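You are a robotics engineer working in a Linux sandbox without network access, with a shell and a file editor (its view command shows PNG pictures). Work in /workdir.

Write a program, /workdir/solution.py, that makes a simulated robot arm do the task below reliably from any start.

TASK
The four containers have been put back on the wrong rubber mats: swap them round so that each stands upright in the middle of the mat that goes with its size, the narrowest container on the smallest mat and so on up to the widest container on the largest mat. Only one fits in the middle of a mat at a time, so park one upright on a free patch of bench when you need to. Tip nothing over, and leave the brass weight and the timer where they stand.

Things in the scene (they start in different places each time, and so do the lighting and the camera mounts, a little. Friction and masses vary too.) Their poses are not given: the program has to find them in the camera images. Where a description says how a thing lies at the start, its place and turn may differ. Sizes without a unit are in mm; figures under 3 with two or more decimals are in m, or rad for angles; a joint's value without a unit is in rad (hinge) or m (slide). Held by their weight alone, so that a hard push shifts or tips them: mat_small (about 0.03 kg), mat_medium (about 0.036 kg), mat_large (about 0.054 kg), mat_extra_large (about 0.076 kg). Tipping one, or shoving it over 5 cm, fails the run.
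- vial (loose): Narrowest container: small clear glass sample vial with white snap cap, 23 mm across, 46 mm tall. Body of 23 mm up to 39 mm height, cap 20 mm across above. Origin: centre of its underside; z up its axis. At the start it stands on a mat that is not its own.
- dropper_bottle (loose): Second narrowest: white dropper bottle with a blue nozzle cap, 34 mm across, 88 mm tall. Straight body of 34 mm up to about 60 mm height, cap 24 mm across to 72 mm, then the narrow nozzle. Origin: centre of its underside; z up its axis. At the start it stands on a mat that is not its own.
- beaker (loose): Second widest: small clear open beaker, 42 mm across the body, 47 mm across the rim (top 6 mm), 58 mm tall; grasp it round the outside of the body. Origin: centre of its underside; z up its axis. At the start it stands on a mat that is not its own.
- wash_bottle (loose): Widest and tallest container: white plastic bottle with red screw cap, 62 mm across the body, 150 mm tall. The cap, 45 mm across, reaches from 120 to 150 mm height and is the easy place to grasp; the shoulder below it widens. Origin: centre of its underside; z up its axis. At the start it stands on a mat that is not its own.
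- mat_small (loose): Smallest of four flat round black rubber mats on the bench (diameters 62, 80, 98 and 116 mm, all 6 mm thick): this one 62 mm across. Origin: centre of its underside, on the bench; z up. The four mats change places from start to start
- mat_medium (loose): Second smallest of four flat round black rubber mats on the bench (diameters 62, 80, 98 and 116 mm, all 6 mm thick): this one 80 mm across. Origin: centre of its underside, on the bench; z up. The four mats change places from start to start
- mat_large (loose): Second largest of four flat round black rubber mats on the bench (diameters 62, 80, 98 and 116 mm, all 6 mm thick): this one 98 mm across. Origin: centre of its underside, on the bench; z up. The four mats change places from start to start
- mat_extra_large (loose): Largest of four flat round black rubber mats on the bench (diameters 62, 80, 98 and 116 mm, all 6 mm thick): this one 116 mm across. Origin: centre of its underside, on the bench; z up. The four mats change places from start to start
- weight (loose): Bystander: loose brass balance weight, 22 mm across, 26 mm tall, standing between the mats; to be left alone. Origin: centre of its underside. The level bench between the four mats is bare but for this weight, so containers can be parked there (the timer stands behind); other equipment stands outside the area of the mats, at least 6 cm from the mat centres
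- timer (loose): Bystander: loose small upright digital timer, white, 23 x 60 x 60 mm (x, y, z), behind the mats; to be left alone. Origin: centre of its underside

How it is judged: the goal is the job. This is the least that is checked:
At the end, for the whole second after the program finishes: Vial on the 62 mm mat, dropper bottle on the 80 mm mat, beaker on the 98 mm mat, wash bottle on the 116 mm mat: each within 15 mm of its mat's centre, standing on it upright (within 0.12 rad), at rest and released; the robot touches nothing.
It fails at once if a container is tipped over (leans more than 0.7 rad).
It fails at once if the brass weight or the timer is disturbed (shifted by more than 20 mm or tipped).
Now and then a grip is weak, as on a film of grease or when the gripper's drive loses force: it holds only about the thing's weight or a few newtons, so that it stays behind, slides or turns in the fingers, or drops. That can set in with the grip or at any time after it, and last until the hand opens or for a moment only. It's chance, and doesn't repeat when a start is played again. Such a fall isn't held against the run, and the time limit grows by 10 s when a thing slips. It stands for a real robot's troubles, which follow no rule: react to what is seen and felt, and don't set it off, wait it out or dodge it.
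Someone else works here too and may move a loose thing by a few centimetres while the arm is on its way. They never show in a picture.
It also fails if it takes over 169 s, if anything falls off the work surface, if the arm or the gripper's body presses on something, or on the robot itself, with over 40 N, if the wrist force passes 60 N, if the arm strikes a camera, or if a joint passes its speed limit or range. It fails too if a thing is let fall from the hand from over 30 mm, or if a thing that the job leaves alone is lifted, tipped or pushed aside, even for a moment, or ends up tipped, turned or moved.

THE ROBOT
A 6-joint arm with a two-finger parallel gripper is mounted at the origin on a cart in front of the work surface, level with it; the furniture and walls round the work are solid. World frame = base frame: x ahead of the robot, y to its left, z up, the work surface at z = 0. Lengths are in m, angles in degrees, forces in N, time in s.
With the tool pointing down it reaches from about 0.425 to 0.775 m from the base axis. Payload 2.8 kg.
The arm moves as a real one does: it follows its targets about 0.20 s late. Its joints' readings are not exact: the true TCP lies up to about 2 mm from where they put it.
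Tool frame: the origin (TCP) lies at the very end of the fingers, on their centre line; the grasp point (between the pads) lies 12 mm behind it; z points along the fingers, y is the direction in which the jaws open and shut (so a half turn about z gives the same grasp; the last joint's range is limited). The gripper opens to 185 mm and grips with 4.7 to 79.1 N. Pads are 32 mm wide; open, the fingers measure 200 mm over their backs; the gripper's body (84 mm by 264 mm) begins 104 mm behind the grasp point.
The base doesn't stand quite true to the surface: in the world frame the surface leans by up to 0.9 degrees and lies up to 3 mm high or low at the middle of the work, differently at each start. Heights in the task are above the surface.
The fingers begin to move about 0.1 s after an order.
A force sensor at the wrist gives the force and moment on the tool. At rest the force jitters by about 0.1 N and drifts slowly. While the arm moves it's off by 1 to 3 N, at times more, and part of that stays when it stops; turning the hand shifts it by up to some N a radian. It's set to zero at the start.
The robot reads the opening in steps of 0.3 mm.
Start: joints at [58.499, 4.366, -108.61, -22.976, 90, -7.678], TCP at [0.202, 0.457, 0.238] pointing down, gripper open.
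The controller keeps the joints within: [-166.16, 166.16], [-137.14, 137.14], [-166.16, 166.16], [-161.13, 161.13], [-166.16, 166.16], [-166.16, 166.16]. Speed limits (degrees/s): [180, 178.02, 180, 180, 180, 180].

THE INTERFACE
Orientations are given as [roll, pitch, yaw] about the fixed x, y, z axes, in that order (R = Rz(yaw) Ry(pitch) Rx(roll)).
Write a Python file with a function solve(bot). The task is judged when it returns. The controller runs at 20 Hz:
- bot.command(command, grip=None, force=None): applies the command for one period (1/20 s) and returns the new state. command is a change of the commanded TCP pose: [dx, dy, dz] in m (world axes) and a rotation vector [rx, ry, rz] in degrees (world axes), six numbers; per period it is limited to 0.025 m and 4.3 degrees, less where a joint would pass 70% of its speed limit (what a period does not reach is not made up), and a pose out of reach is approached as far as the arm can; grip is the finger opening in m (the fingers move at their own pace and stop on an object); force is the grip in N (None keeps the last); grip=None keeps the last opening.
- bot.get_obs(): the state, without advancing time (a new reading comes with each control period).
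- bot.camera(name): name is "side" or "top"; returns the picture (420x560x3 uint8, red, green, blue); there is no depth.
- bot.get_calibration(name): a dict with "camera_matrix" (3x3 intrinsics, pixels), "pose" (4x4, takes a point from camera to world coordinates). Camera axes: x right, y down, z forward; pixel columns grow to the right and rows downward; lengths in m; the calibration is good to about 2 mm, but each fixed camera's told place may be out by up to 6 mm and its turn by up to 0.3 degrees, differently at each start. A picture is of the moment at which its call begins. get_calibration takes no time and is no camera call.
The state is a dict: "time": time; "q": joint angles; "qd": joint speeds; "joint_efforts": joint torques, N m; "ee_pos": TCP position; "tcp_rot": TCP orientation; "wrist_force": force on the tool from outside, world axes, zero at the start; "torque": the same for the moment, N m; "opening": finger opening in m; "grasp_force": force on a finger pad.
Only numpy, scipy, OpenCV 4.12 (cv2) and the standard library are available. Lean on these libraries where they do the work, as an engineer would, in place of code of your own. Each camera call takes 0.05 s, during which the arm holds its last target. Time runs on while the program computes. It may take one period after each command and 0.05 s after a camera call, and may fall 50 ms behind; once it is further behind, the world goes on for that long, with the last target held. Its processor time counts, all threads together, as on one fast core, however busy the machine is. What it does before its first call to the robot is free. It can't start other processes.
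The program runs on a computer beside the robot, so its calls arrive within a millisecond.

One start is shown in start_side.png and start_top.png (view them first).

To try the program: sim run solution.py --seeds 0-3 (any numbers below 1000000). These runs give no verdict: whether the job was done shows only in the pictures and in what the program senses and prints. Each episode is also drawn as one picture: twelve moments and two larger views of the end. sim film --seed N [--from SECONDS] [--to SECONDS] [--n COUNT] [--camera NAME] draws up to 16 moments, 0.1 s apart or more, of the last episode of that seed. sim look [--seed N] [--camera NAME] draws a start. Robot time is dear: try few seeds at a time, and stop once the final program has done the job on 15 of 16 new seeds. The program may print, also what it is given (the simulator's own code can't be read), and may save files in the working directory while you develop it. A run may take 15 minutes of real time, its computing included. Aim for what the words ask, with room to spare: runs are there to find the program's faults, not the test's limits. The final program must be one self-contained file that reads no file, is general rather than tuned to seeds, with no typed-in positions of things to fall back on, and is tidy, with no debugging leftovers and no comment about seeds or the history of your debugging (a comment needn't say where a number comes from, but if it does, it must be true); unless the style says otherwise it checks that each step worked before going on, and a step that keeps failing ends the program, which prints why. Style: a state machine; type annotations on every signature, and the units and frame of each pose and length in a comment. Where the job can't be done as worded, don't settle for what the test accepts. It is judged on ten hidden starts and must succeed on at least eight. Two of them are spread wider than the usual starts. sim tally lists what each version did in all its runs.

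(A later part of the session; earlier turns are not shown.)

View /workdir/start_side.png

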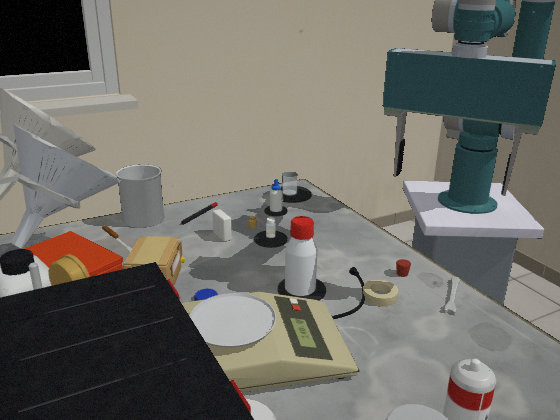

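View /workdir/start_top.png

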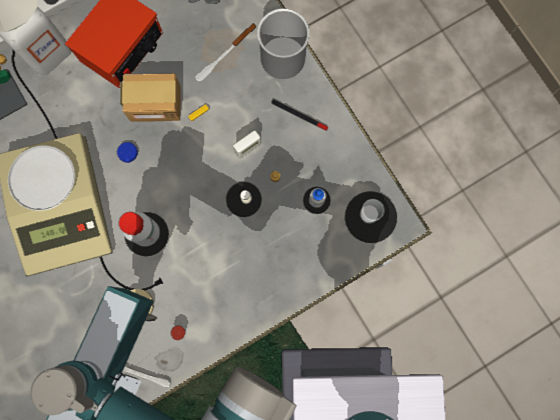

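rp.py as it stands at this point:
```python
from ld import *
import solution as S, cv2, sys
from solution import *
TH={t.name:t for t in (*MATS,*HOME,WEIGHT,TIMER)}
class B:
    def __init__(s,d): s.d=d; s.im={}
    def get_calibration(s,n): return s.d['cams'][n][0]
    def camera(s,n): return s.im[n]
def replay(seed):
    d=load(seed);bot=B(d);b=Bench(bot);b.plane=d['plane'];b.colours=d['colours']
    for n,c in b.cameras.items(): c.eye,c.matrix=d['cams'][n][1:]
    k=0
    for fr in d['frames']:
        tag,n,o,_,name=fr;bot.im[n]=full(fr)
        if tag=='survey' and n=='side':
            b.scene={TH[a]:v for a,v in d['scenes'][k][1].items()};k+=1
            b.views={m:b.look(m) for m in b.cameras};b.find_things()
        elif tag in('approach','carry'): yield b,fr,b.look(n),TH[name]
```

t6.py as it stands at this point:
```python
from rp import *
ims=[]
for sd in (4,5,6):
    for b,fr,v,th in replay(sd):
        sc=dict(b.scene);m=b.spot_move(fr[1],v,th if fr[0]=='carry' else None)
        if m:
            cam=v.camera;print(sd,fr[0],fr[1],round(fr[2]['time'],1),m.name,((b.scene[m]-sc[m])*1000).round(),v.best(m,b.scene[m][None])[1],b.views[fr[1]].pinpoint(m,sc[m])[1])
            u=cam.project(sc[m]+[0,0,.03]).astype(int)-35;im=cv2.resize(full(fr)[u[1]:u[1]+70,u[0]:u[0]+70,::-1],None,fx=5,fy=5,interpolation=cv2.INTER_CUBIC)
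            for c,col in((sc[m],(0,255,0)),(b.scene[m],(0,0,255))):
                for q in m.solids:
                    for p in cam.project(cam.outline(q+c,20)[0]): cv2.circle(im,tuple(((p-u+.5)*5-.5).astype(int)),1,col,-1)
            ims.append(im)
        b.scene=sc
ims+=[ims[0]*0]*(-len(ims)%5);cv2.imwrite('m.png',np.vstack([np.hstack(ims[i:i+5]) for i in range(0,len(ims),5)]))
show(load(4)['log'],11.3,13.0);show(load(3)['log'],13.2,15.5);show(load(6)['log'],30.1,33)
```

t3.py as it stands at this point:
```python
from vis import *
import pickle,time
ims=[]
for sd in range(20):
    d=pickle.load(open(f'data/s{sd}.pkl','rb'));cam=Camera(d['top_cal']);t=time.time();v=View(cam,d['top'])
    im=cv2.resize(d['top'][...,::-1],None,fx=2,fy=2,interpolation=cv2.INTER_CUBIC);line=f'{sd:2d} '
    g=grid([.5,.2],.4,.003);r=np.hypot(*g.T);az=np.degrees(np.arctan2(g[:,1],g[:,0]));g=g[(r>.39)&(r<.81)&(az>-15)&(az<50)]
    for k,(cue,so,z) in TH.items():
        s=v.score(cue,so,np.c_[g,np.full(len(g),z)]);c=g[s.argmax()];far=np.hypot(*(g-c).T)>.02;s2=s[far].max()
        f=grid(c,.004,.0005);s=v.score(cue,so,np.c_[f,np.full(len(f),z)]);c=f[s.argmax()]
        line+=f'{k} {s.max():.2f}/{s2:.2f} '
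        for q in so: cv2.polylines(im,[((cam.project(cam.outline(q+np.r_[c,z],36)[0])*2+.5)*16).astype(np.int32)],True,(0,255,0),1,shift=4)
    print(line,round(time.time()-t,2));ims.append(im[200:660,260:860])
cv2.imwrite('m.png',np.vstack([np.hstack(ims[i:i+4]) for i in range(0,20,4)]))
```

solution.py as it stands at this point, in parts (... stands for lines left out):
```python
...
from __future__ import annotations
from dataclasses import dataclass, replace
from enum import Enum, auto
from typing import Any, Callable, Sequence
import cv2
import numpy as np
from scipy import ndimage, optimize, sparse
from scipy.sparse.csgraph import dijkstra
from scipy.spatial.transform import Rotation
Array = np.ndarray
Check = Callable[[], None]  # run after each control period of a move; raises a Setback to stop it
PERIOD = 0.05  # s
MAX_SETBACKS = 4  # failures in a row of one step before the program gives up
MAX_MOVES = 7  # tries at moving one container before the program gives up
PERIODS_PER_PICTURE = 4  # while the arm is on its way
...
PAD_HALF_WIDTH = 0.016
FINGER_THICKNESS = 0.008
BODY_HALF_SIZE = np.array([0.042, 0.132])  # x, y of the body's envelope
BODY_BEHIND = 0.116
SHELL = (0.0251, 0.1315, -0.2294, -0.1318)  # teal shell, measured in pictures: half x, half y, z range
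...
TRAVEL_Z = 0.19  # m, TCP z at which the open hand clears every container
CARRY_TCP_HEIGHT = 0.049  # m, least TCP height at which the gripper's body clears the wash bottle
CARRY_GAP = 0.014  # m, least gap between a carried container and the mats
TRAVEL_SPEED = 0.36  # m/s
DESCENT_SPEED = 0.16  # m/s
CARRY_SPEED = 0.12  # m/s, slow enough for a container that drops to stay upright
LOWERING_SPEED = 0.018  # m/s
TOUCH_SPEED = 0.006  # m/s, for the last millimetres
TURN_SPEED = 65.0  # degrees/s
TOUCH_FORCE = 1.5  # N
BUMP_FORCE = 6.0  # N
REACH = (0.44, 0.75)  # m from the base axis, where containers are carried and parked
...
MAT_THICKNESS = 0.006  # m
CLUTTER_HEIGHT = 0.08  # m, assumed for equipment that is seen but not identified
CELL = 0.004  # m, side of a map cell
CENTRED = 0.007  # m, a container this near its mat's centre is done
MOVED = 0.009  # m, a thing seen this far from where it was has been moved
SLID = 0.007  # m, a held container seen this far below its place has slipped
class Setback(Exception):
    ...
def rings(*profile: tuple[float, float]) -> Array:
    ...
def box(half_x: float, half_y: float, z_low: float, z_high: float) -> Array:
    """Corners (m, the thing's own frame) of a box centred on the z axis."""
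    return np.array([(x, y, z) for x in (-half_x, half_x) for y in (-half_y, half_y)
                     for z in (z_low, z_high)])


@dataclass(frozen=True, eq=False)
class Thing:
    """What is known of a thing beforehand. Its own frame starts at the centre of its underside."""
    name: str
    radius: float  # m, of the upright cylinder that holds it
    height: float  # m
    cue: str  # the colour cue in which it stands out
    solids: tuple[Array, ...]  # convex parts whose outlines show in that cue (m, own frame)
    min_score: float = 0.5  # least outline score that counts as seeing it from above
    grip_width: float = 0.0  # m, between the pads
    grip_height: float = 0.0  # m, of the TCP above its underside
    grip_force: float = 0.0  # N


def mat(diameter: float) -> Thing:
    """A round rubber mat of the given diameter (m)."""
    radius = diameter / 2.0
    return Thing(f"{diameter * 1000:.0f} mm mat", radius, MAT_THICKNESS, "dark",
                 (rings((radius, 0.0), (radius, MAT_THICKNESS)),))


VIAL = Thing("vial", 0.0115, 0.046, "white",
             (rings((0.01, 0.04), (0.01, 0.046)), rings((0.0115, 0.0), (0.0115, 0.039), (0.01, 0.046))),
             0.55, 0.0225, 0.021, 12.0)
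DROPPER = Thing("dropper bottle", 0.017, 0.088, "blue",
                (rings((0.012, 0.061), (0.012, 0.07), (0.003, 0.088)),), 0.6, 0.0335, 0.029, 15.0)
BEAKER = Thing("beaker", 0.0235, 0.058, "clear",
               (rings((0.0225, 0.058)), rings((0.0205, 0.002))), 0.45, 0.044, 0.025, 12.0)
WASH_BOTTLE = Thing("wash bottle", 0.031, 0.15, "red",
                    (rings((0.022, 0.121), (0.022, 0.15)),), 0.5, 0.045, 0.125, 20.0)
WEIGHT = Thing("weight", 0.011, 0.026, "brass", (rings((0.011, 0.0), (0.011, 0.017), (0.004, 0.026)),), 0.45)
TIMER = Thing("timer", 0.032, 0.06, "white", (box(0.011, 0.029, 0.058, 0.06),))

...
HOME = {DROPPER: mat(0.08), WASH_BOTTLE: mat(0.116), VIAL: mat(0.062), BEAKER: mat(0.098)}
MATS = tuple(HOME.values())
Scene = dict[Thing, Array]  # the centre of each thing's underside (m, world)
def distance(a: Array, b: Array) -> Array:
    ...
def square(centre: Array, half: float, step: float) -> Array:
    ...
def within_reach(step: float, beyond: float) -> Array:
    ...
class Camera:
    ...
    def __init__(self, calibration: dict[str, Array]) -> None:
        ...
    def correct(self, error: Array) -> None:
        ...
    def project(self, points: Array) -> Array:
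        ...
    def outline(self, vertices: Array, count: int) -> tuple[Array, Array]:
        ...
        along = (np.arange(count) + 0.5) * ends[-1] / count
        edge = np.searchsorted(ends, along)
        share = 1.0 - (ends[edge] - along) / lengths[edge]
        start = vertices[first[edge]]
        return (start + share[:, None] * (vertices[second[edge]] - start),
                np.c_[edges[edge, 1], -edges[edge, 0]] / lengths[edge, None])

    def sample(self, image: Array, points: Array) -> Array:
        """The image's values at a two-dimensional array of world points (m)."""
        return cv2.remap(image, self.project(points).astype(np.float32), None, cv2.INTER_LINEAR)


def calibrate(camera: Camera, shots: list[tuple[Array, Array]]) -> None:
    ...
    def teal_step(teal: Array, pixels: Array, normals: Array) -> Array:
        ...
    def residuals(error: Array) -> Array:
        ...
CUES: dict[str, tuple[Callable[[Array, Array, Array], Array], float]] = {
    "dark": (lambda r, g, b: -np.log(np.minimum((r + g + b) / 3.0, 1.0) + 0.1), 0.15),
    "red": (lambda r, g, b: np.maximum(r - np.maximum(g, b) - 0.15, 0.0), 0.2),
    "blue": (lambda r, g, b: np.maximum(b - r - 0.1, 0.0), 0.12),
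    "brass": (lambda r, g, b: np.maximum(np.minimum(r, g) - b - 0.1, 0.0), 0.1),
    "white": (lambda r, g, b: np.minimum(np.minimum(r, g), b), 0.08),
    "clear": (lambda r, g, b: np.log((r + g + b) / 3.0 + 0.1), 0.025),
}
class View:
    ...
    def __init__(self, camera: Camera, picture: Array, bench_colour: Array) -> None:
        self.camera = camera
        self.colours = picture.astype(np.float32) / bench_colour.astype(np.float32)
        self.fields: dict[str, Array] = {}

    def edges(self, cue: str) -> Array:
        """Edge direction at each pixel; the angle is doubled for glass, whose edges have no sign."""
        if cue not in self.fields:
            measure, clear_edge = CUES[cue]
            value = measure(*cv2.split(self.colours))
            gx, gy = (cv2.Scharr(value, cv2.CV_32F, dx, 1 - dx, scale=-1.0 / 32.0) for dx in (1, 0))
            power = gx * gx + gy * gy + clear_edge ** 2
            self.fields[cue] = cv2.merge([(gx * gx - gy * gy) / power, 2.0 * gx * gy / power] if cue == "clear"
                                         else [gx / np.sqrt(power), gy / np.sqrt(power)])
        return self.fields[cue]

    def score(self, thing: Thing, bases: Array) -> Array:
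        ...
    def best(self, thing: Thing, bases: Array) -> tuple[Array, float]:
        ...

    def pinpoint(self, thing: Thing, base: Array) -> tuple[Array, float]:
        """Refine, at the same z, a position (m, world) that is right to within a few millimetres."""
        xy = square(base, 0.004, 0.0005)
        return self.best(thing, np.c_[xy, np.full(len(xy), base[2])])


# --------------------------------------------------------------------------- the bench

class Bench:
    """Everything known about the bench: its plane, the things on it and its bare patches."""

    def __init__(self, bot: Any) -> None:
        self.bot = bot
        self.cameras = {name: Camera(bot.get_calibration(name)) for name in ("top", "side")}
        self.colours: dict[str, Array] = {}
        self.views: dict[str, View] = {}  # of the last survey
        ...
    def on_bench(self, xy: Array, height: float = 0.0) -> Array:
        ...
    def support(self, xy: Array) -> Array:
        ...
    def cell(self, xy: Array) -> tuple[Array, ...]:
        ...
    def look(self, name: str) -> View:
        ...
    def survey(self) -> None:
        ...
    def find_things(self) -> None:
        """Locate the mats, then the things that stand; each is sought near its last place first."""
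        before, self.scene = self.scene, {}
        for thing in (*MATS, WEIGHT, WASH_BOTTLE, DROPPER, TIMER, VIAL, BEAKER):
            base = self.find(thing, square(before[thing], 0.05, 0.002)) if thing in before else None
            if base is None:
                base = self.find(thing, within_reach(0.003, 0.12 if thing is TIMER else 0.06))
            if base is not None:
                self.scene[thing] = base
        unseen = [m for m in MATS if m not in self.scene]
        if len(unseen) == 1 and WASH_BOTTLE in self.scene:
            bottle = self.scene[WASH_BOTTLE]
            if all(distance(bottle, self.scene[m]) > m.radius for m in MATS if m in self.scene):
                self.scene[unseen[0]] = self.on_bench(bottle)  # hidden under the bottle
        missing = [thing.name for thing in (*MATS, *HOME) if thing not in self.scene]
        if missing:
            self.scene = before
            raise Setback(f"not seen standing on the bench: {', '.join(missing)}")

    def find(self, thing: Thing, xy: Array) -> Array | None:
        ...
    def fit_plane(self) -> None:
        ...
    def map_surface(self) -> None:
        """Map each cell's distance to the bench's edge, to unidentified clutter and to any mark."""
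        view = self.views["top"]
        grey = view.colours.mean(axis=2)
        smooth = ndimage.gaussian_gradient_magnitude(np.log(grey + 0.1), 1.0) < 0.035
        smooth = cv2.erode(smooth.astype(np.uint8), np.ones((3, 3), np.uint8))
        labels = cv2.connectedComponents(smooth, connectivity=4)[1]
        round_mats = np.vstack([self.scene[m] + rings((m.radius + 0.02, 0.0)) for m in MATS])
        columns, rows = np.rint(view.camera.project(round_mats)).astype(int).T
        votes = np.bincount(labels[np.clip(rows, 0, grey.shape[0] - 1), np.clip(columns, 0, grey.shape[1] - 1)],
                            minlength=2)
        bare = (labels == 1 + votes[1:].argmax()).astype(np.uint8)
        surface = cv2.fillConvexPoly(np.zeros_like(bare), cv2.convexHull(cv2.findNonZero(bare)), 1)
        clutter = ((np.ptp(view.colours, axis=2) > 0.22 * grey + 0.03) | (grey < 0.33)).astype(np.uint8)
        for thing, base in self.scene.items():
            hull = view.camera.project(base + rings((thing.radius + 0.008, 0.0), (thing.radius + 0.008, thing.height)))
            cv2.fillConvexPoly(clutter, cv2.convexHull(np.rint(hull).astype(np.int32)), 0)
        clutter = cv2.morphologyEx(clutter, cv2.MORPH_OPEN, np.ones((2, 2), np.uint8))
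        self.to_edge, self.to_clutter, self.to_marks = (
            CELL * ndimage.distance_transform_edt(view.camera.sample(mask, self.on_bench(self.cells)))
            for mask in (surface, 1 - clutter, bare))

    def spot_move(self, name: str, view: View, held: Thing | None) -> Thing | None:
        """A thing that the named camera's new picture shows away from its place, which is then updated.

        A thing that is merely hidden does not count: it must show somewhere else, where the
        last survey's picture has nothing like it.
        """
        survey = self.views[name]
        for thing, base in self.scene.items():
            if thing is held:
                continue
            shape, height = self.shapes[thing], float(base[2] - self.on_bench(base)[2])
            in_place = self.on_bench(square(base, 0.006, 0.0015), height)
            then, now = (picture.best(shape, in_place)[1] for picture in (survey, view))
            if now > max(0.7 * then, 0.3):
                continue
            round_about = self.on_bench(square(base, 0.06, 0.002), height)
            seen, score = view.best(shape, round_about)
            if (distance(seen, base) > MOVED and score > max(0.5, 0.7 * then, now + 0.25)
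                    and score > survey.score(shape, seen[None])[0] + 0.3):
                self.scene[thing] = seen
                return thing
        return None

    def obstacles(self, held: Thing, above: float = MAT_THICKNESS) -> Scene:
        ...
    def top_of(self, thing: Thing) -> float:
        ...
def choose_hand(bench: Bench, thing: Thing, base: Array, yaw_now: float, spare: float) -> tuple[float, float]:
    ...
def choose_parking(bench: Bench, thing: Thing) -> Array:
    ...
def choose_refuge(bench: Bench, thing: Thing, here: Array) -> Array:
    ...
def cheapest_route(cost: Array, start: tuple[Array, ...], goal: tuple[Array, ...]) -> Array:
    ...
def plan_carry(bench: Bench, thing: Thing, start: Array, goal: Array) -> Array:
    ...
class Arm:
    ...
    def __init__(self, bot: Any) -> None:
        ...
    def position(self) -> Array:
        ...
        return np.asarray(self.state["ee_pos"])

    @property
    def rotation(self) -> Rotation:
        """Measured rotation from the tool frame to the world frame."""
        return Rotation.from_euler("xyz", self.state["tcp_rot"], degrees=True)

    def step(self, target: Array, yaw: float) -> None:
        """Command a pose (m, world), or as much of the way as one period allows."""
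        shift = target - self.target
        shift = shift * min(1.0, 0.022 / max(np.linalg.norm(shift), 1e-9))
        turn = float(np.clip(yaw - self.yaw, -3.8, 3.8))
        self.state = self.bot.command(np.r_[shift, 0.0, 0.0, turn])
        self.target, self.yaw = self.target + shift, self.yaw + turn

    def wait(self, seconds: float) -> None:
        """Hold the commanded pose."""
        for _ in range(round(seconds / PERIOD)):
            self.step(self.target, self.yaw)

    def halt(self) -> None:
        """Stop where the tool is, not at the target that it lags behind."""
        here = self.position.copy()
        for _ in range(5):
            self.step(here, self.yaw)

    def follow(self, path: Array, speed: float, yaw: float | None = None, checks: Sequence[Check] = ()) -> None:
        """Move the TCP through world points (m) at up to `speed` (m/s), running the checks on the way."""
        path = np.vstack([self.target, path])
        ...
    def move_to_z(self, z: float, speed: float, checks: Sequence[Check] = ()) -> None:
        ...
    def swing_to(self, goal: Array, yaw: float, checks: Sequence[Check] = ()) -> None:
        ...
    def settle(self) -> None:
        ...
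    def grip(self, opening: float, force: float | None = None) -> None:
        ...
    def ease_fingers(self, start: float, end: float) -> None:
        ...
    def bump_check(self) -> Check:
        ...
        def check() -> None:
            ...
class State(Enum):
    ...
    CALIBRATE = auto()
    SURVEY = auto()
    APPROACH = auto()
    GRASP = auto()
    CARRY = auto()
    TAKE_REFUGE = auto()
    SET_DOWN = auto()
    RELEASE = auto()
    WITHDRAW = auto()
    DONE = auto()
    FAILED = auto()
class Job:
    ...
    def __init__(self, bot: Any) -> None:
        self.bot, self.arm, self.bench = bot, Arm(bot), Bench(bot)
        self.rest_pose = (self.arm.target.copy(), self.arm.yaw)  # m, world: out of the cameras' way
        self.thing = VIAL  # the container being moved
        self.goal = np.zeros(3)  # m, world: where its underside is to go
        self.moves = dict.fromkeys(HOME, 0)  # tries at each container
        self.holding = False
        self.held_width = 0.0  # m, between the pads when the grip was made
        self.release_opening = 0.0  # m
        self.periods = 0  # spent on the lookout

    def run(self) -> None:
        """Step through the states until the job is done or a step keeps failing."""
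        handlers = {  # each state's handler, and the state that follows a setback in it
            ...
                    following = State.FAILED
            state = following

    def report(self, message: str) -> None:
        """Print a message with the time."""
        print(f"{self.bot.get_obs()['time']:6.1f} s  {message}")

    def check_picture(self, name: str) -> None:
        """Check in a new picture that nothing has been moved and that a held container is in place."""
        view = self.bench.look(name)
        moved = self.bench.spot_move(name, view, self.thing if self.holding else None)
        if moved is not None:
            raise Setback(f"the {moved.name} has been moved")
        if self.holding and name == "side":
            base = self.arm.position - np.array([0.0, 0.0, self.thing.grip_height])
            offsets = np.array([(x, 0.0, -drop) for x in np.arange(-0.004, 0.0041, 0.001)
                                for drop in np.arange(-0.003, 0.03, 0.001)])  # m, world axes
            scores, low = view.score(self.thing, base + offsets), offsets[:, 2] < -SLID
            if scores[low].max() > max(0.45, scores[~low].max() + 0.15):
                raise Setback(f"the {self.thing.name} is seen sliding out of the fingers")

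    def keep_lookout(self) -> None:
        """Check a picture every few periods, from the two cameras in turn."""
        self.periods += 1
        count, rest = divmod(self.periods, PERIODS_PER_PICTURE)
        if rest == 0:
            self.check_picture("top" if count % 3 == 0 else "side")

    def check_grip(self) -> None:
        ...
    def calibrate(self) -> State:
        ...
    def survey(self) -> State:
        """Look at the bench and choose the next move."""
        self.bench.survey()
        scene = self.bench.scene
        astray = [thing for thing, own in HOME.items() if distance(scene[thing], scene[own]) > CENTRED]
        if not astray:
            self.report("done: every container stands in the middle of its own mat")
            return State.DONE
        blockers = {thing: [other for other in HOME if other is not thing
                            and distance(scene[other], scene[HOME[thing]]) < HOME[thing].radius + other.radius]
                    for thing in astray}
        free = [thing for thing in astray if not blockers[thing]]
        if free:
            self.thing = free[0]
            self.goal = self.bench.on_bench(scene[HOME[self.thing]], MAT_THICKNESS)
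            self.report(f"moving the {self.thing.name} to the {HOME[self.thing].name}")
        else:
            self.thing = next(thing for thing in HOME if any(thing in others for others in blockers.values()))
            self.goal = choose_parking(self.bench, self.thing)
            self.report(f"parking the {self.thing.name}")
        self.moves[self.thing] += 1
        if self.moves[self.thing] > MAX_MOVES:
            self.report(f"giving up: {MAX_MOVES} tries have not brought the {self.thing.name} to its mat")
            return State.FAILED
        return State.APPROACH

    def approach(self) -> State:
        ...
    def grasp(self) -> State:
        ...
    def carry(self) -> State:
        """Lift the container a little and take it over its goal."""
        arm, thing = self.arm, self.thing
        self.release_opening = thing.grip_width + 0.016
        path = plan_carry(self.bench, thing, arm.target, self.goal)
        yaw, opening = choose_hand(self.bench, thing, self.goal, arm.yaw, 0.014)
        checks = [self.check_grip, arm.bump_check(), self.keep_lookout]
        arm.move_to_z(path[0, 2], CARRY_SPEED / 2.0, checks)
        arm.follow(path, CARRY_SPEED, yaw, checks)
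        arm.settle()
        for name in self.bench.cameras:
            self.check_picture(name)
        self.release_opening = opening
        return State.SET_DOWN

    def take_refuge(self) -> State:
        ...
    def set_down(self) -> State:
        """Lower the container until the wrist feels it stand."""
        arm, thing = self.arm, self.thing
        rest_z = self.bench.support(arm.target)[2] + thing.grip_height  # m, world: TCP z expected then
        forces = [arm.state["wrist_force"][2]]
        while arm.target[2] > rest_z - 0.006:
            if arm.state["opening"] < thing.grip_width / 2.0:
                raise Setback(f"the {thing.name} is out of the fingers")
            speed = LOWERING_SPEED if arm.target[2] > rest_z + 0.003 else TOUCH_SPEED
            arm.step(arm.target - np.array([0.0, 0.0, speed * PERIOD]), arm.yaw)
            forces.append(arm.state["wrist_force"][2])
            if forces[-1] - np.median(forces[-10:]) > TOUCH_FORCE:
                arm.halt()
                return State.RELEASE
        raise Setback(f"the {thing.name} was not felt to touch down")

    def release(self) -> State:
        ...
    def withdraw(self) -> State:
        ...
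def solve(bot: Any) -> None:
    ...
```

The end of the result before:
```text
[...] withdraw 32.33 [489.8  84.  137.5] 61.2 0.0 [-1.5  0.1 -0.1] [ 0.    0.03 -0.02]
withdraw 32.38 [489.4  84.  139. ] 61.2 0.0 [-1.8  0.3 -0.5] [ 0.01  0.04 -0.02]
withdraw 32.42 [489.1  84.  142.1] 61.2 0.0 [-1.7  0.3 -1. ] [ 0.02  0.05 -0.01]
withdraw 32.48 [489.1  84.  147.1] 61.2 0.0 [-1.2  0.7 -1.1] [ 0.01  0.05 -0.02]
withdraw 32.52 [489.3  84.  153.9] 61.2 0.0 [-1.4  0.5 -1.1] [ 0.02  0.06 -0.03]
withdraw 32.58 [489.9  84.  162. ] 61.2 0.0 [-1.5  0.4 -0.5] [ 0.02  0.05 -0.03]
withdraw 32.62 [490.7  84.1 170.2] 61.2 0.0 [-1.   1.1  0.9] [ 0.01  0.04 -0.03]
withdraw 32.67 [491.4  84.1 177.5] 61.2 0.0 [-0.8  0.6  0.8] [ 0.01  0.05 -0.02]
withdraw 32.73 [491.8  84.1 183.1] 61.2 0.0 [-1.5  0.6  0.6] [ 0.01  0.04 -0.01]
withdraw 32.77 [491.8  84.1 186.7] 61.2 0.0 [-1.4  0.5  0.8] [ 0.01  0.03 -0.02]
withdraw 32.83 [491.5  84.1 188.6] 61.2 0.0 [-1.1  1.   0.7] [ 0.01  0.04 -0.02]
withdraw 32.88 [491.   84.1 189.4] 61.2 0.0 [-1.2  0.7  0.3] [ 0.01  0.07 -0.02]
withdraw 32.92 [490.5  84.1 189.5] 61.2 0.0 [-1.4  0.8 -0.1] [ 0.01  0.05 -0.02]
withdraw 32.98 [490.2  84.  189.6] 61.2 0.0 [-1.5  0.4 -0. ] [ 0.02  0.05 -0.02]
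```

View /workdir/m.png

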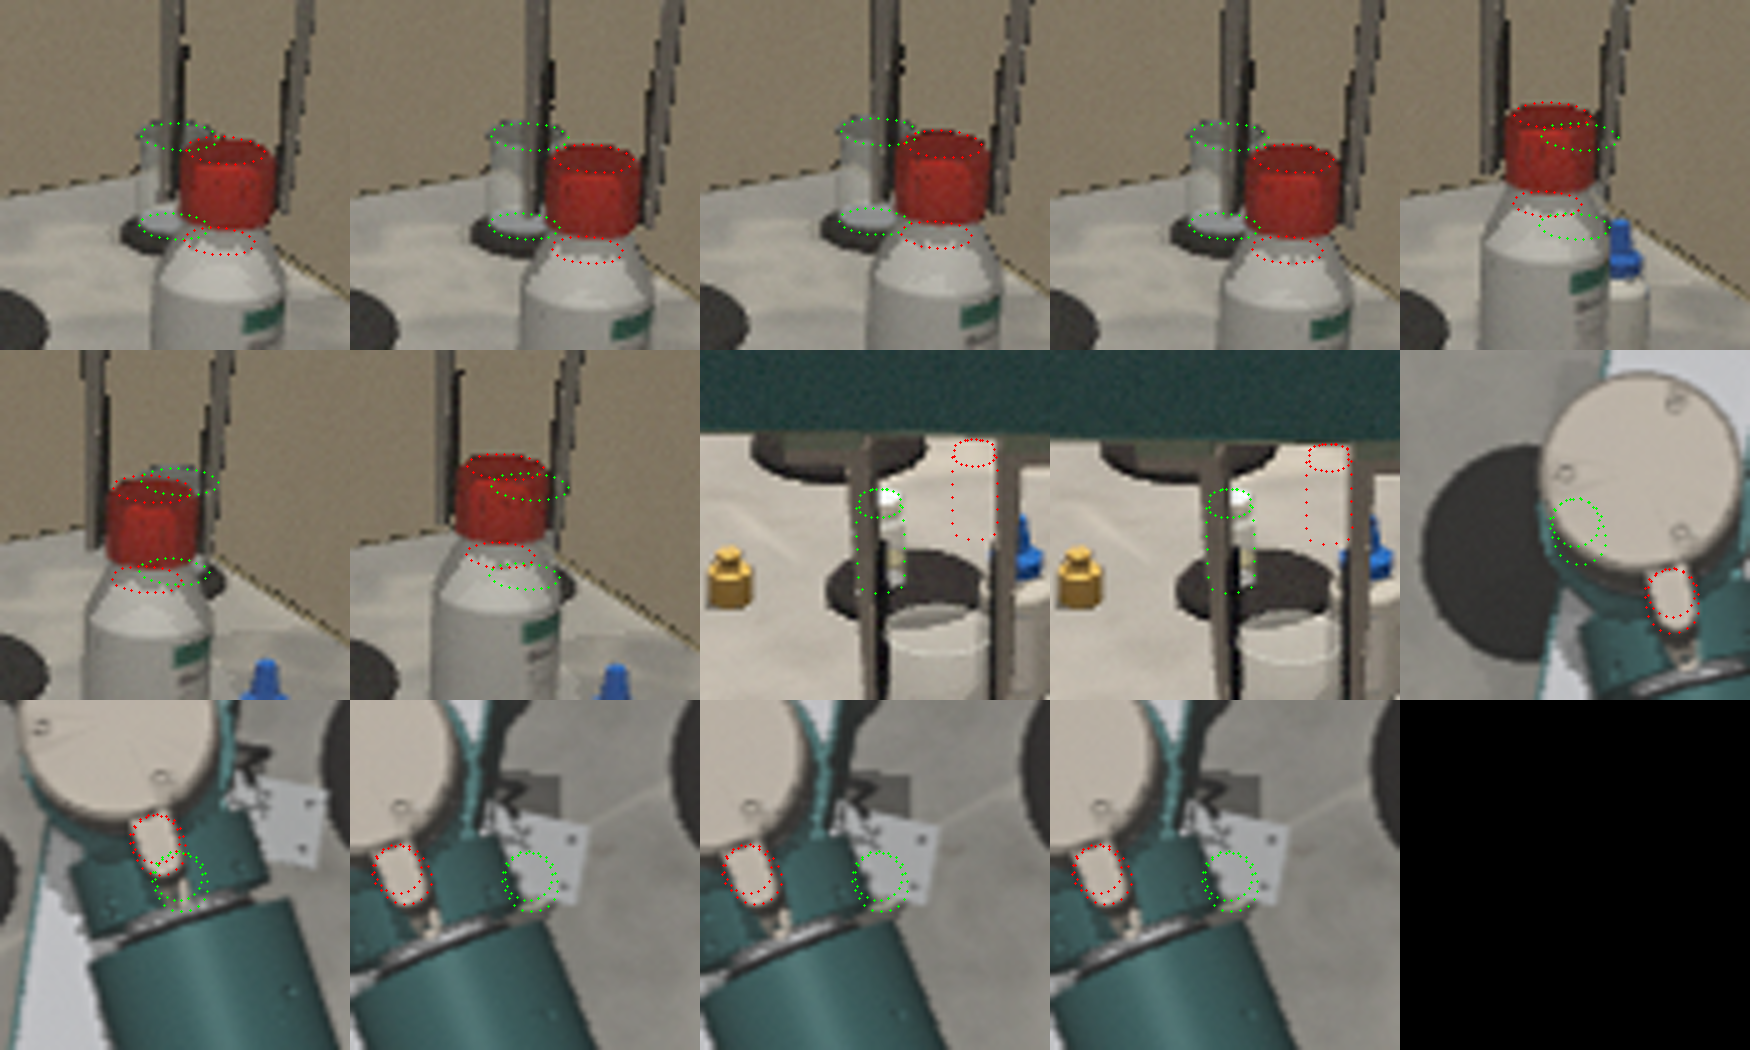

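```bash
cd /workdir; cat > ed.py <<'E'
s=open('solution.py').read()
def rep(a,b):
    global s
    assert s.count(a)==1,a
    s=s.replace(a,b)
def between(a,b,new):
    global s
    i=s.index(a);j=s.index(b,i);s=s[:i]+new+s[j:]
def save(): open('solution.py','w').write(s)
E
python3 - <<'E'
from ed import *
rep('''        self.fields: dict[str, Array] = {}
''','''        self.fields: dict[str, Array] = {}
        self.visible = np.ones(picture.shape[:2], np.float32)

    def ignore(self, solids: Sequence[Array]) -> None:
        """Leave out of all later scores the pixels that convex solids (m, world) cover."""
        self.fields.clear()
        for solid in solids:
            self.camera.paint(self.visible, solid, 0)
        self.visible = cv2.erode(self.visible, np.ones((3, 3), np.uint8))
''')
rep("scale=-1.0 / 32.0) for dx in (1, 0))","scale=-1.0 / 32.0) * self.visible\n                      for dx in (1, 0))")
rep('''    def sample(self''','''    def paint(self, mask: Array, vertices: Array, value: int) -> None:
        """Fill in a mask the pixels that a convex solid (m, world) covers."""
        cv2.fillConvexPoly(mask, cv2.convexHull(np.rint(self.project(vertices)).astype(np.int32)), value)

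    def sample(self''')
between("            hull = view.camera.project(base","        clutter = cv2.morph",'''            view.camera.paint(clutter, base + thing.envelope(0.008), 0)
''')
rep('''    grip_force: float = 0.0  # N
''','''    grip_force: float = 0.0  # N

    def envelope(self, margin: float = 0.0) -> Array:
        """Vertices (m, own frame) of the cylinder that holds it, widened by a margin (m)."""
        return rings((self.radius + margin, 0.0), (self.radius + margin, self.height))
''')
rep("view: View, held: Thing | None)","view: View, skipped: set[Thing])")
rep('''            if thing is held:
                continue
            shape, height''','''            if thing in skipped:
                continue
            shape, height''')
rep('''    def step(self, target''','''    def envelope(self) -> list[Array]:
        """Convex solids (m, world) that hold the fingers, the gripper's body and the arm."""
        finger = box(PAD_HALF_WIDTH, FINGER_THICKNESS / 2.0, -BODY_BEHIND, 0.0)  # tool frame, as are the next two
        body = box(*BODY_HALF_SIZE, SHELL[2], -BODY_BEHIND)
        wrist = rings((0.06, SHELL[2]), (0.06, -0.42))
        aside = np.array([0.0, (self.state["opening"] + FINGER_THICKNESS) / 2.0, 0.0])
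        *hand, wrist = (self.position + self.rotation.apply(part) for part in (finger - aside, finger + aside, body, wrist))
        return [*hand, np.vstack([wrist, rings((0.17, 0.4), (0.17, 0.8))])]

    def step(self, target''')
rep('''    def halt(self) -> None:
        """Stop where the tool is, not at the target that it lags behind."""
        here = self.position.copy()
''','''    def halt(self, relief: float = 0.0) -> None:
        """Stop `relief` (m) above where the tool is, not at the target that it lags behind."""
        here = self.position + np.array([0.0, 0.0, relief])
''')
rep('''                arm.halt()
                return State.RELEASE''','''                arm.halt(relief=0.0007)
                return State.RELEASE''')
between("    def check_picture","    def keep_lookout",'''    def check_picture(self, name: str) -> None:
        """Check in a new picture that a held container is in place and that nothing has been moved."""
        view, in_the_way, skipped = self.bench.look(name), self.arm.envelope(), set(self.refuted)
        if self.holding:
            base = self.arm.position - np.array([0.0, 0.0, self.thing.grip_height])
            if name == "side" and view.shows_lower(self.thing, base):
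                raise Setback(f"the {self.thing.name} is seen sliding out of the fingers")
            in_the_way.append(base + self.thing.envelope())
            skipped.add(self.thing)
        view.ignore(in_the_way)
        moved = self.bench.spot_move(name, view, skipped)
        if moved is not None:
            self.alarm = moved
            raise Setback(f"the {moved.name} has been moved")

''')
rep('''

# --------------------------------------------------------------------------- the bench
''','''
    def shows_lower(self, thing: Thing, base: Array) -> bool:
        """Whether a thing shows clearly better some way below its expected position (m, world)."""
        offsets = np.array([(x, 0.0, -drop) for x in np.arange(-0.004, 0.0041, 0.001)
                            for drop in np.arange(-0.003, 0.03, 0.001)])  # m, world axes
        scores, low = self.score(thing, base + offsets), offsets[:, 2] < -SLID
        return bool(scores[low].max() > max(0.45, scores[~low].max() + 0.15))


# --------------------------------------------------------------------------- the bench
''')
rep('''        self.periods = 0  # spent on the lookout
''','''        self.periods = 0  # spent on the lookout
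        self.surveyed: Scene = {}  # as the last survey found it
        self.alarm: Thing | None = None  # what the lookout has since seen moved
        self.refuted: set[Thing] = set()  # alarms in this move that a survey did not bear out
''')
rep('''        scene = self.bench.scene
        astray''','''        scene = self.bench.scene
        if self.alarm in scene and distance(scene[self.alarm], self.surveyed[self.alarm]) < MOVED / 2.0:
            self.refuted.add(self.alarm)
        self.surveyed, self.alarm = dict(scene), None
        astray''')
rep('''        checks = [self.check_grip, arm.bump_check(), self.keep_lookout]
        arm.move_to_z(path[0, 2], CARRY_SPEED / 2.0, checks)
        arm.follow(path, CARRY_SPEED, yaw, checks)
''','''        arm.move_to_z(path[0, 2], CARRY_SPEED / 2.0, [self.check_grip, self.keep_lookout])
        arm.follow(path, CARRY_SPEED, yaw, [self.check_grip, arm.bump_check(), self.keep_lookout])
''')
rep('''        self.release_opening = opening
        return State.SET_DOWN''','''        self.release_opening = opening
        self.refuted.clear()
        return State.SET_DOWN''')
rep('''                self.scene[unseen[0]] = self.on_bench(bottle)  # hidden under the bottle
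''','''                self.scene[unseen[0]] = self.on_bench(bottle)  # hidden under the bottle
''')
rep("(rings((0.0225, 0.058)), rings((0.0205, 0.002))), 0.45,","(rings((0.0225, 0.058)), rings((0.0205, 0.002)), rings((0.021, 0.0), (0.0225, 0.058))),\n               0.45,")
save()
E
cat > t6.py <<'E'
from rp import *
import collections,time
def mask(fr,v,th):
    a=Arm.__new__(Arm);a.state=fr[2];way=a.envelope();low=False;sk=set()
    if fr[0]=='carry':
        base=a.position-[0,0,th.grip_height];low=fr[1]=='side' and v.shows_lower(th,base);way.append(base+th.envelope());sk={th}
        if fr[1]=='side': seen['slide',th.name].append(v.shows_lower(th,base+[0,0,.012]))
    v.ignore(way);return low,sk
seen=collections.defaultdict(list);rng=np.random.default_rng(0)
class Null:
    def __init__(s,v): s.v=v
    def best(s,*a): return None,s.then
    def score(s,*a): return [0.1]
for sd in map(int,sys.argv[1:]):
    hist=[]
    for b,fr,v,th in replay(sd):
        t=time.process_time();low,sk=mask(fr,v,th)
        sc=dict(b.scene);m=b.spot_move(fr[1],v,sk);seen['ms'].append((time.process_time()-t)*1000)
        if low: print(sd,'low',round(fr[2]['time'],1),th.name)
        if m: print(sd,fr[0],fr[1],round(fr[2]['time'],1),m.name,((b.scene[m]-sc[m])*1000).round(),v.best(m,b.scene[m][None])[1],b.views[fr[1]].pinpoint(m,sc[m])[1])
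        b.scene=dict(sc)
        tgt=th if fr[0]=='approach' else HOME[th]
        if distance(fr[2]['ee_pos'],sc[tgt])<.003:
            real=b.views[fr[1]];n=Null(real);n.then=real.best(tgt,b.on_bench(square(sc[tgt],.006,.0015),.006*(tgt in HOME)))[1];b.views[fr[1]]=n
            a=rng.uniform(0,6.3);b.scene={tgt:sc[tgt]+[.03*np.cos(a),.03*np.sin(a),0]}
            seen[fr[0],fr[1],tgt.name].append(b.spot_move(fr[1],v,set()) is tgt);b.views[fr[1]]=real;b.scene=sc
for k in sorted(seen,key=str): print(k,len(seen[k]),np.mean(seen[k]).round(2))
E
python3 t6.py 3 4 5 6
cat > t7.py <<'E'
from rp import *
from dataclasses import replace
old=replace(BEAKER,solids=BEAKER.solids[:2])
for sd in range(20):
    d=pickle.load(open(f'data/s{sd}.pkl','rb'));bot=B({'cams':{n:[d[n+'_cal']] for n in('top','side')}});bot.im=d;b=Bench(bot);b.survey();v=b.views['top']
    xy=within_reach(.002,.06)
    for o,p in b.scene.items():
        if o not in MATS: xy=xy[distance(xy,p)>(.8*(o.radius+.0235) if o is not BEAKER else .008)]
    print(sd,[np.round([v.pinpoint(t,b.scene[BEAKER])[1],v.best(t,b.on_bench(xy,.006))[1],distance(v.pinpoint(t,b.scene[BEAKER])[0],b.scene[BEAKER])*1000],2).tolist() for t in(old,BEAKER)])
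for sd in (3,4,5,6):
    d=load(sd);bot=B(d);b=Bench(bot);b.plane=d['plane'];b.colours=d['colours']
    for n,c in b.cameras.items(): c.eye,c.matrix=d['cams'][n][1:]
    bot.im={f[1]:full(f) for f in d['frames'][:2]};b.scene={TH[a]:v for a,v in d['scenes'][0][1].items()};s0=dict(b.scene);b.survey();print([round(float(distance(s0[k],b.scene[k]))*1000) for k in s0])
E
python3 t7.py
```

```text
('approach', 'side', 'beaker') 27 1.0
('approach', 'side', 'dropper bottle') 59 1.0
('approach', 'side', 'vial') 25 0.0
('approach', 'side', 'wash bottle') 43 0.95
('approach', 'top', 'beaker') 17 0.0
('approach', 'top', 'dropper bottle') 36 0.0
('approach', 'top', 'vial') 17 0.0
('approach', 'top', 'wash bottle') 29 0.0
('carry', 'side', '116 mm mat') 3 1.0
('carry', 'side', '62 mm mat') 3 1.0
('carry', 'side', '80 mm mat') 6 1.0
('carry', 'side', '98 mm mat') 5 1.0
('carry', 'top', '116 mm mat') 4 0.0
('carry', 'top', '62 mm mat') 3 0.0
('carry', 'top', '80 mm mat') 5 0.0
('carry', 'top', '98 mm mat') 4 0.0
('slide', 'beaker') 46 0.78
('slide', 'dropper bottle') 81 0.95
('slide', 'vial') 43 0.19
('slide', 'wash bottle') 63 1.0
ms 887 96.09
0 [[0.84, 0.56, 1.0], [0.83, 0.55, 0.0]]
1 [[0.81, 0.54, 0.0], [0.82, 0.59, 0.0]]
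2 [[0.84, 0.53, 2.12], [0.85, 0.52, 0.0]]
3 [[0.75, 0.6, 3.54], [0.72, 0.65, 0.0]]
4 [[0.73, 0.53, 0.0], [0.72, 0.55, 0.0]]
5 [[0.73, 0.55, 0.0], [0.71, 0.58, 0.0]]
6 [[0.83, 0.49, 0.5], [0.83, 0.54, 0.0]]
7 [[0.86, 0.52, 0.0], [0.86, 0.53, 0.0]]
8 [[0.83, 0.55, 0.0], [0.82, 0.55, 0.0]]
9 [[0.84, 0.66, 0.0], [0.84, 0.67, 0.0]]
10 [[0.77, 0.44, 0.0], [0.81, 0.45, 0.0]]
11 [[0.88, 0.64, 0.0], [0.89, 0.64, 0.0]]
12 [[0.85, 0.49, 0.5], [0.86, 0.51, 0.0]]
13 [[0.83, 0.54, 0.0], [0.81, 0.57, 0.71]]
14 [[0.85, 0.5, 0.0], [0.88, 0.5, 0.0]]
15 [[0.79, 0.49, 0.0], [0.76, 0.55, 0.0]]
16 [[0.82, 0.61, 0.0], [0.84, 0.65, 0.0]]
17 [[0.83, 0.45, 0.0], [0.82, 0.48, 0.0]]
18 [[0.83, 0.5, 0.5], [0.86, 0.5, 0.0]]
19 [[0.76, 0.54, 0.71], [0.75, 0.59, 0.0]]
[0, 0, 0, 0, 0, 0, 0, 0, 0, 4]
[0, 0, 0, 0, 0, 0, 0, 316, 0, 1]
[0, 0, 0, 0, 0, 0, 0, 0, 0, 0]
[0, 0, 0, 0, 0, 0, 0, 0, 0, 1]
```

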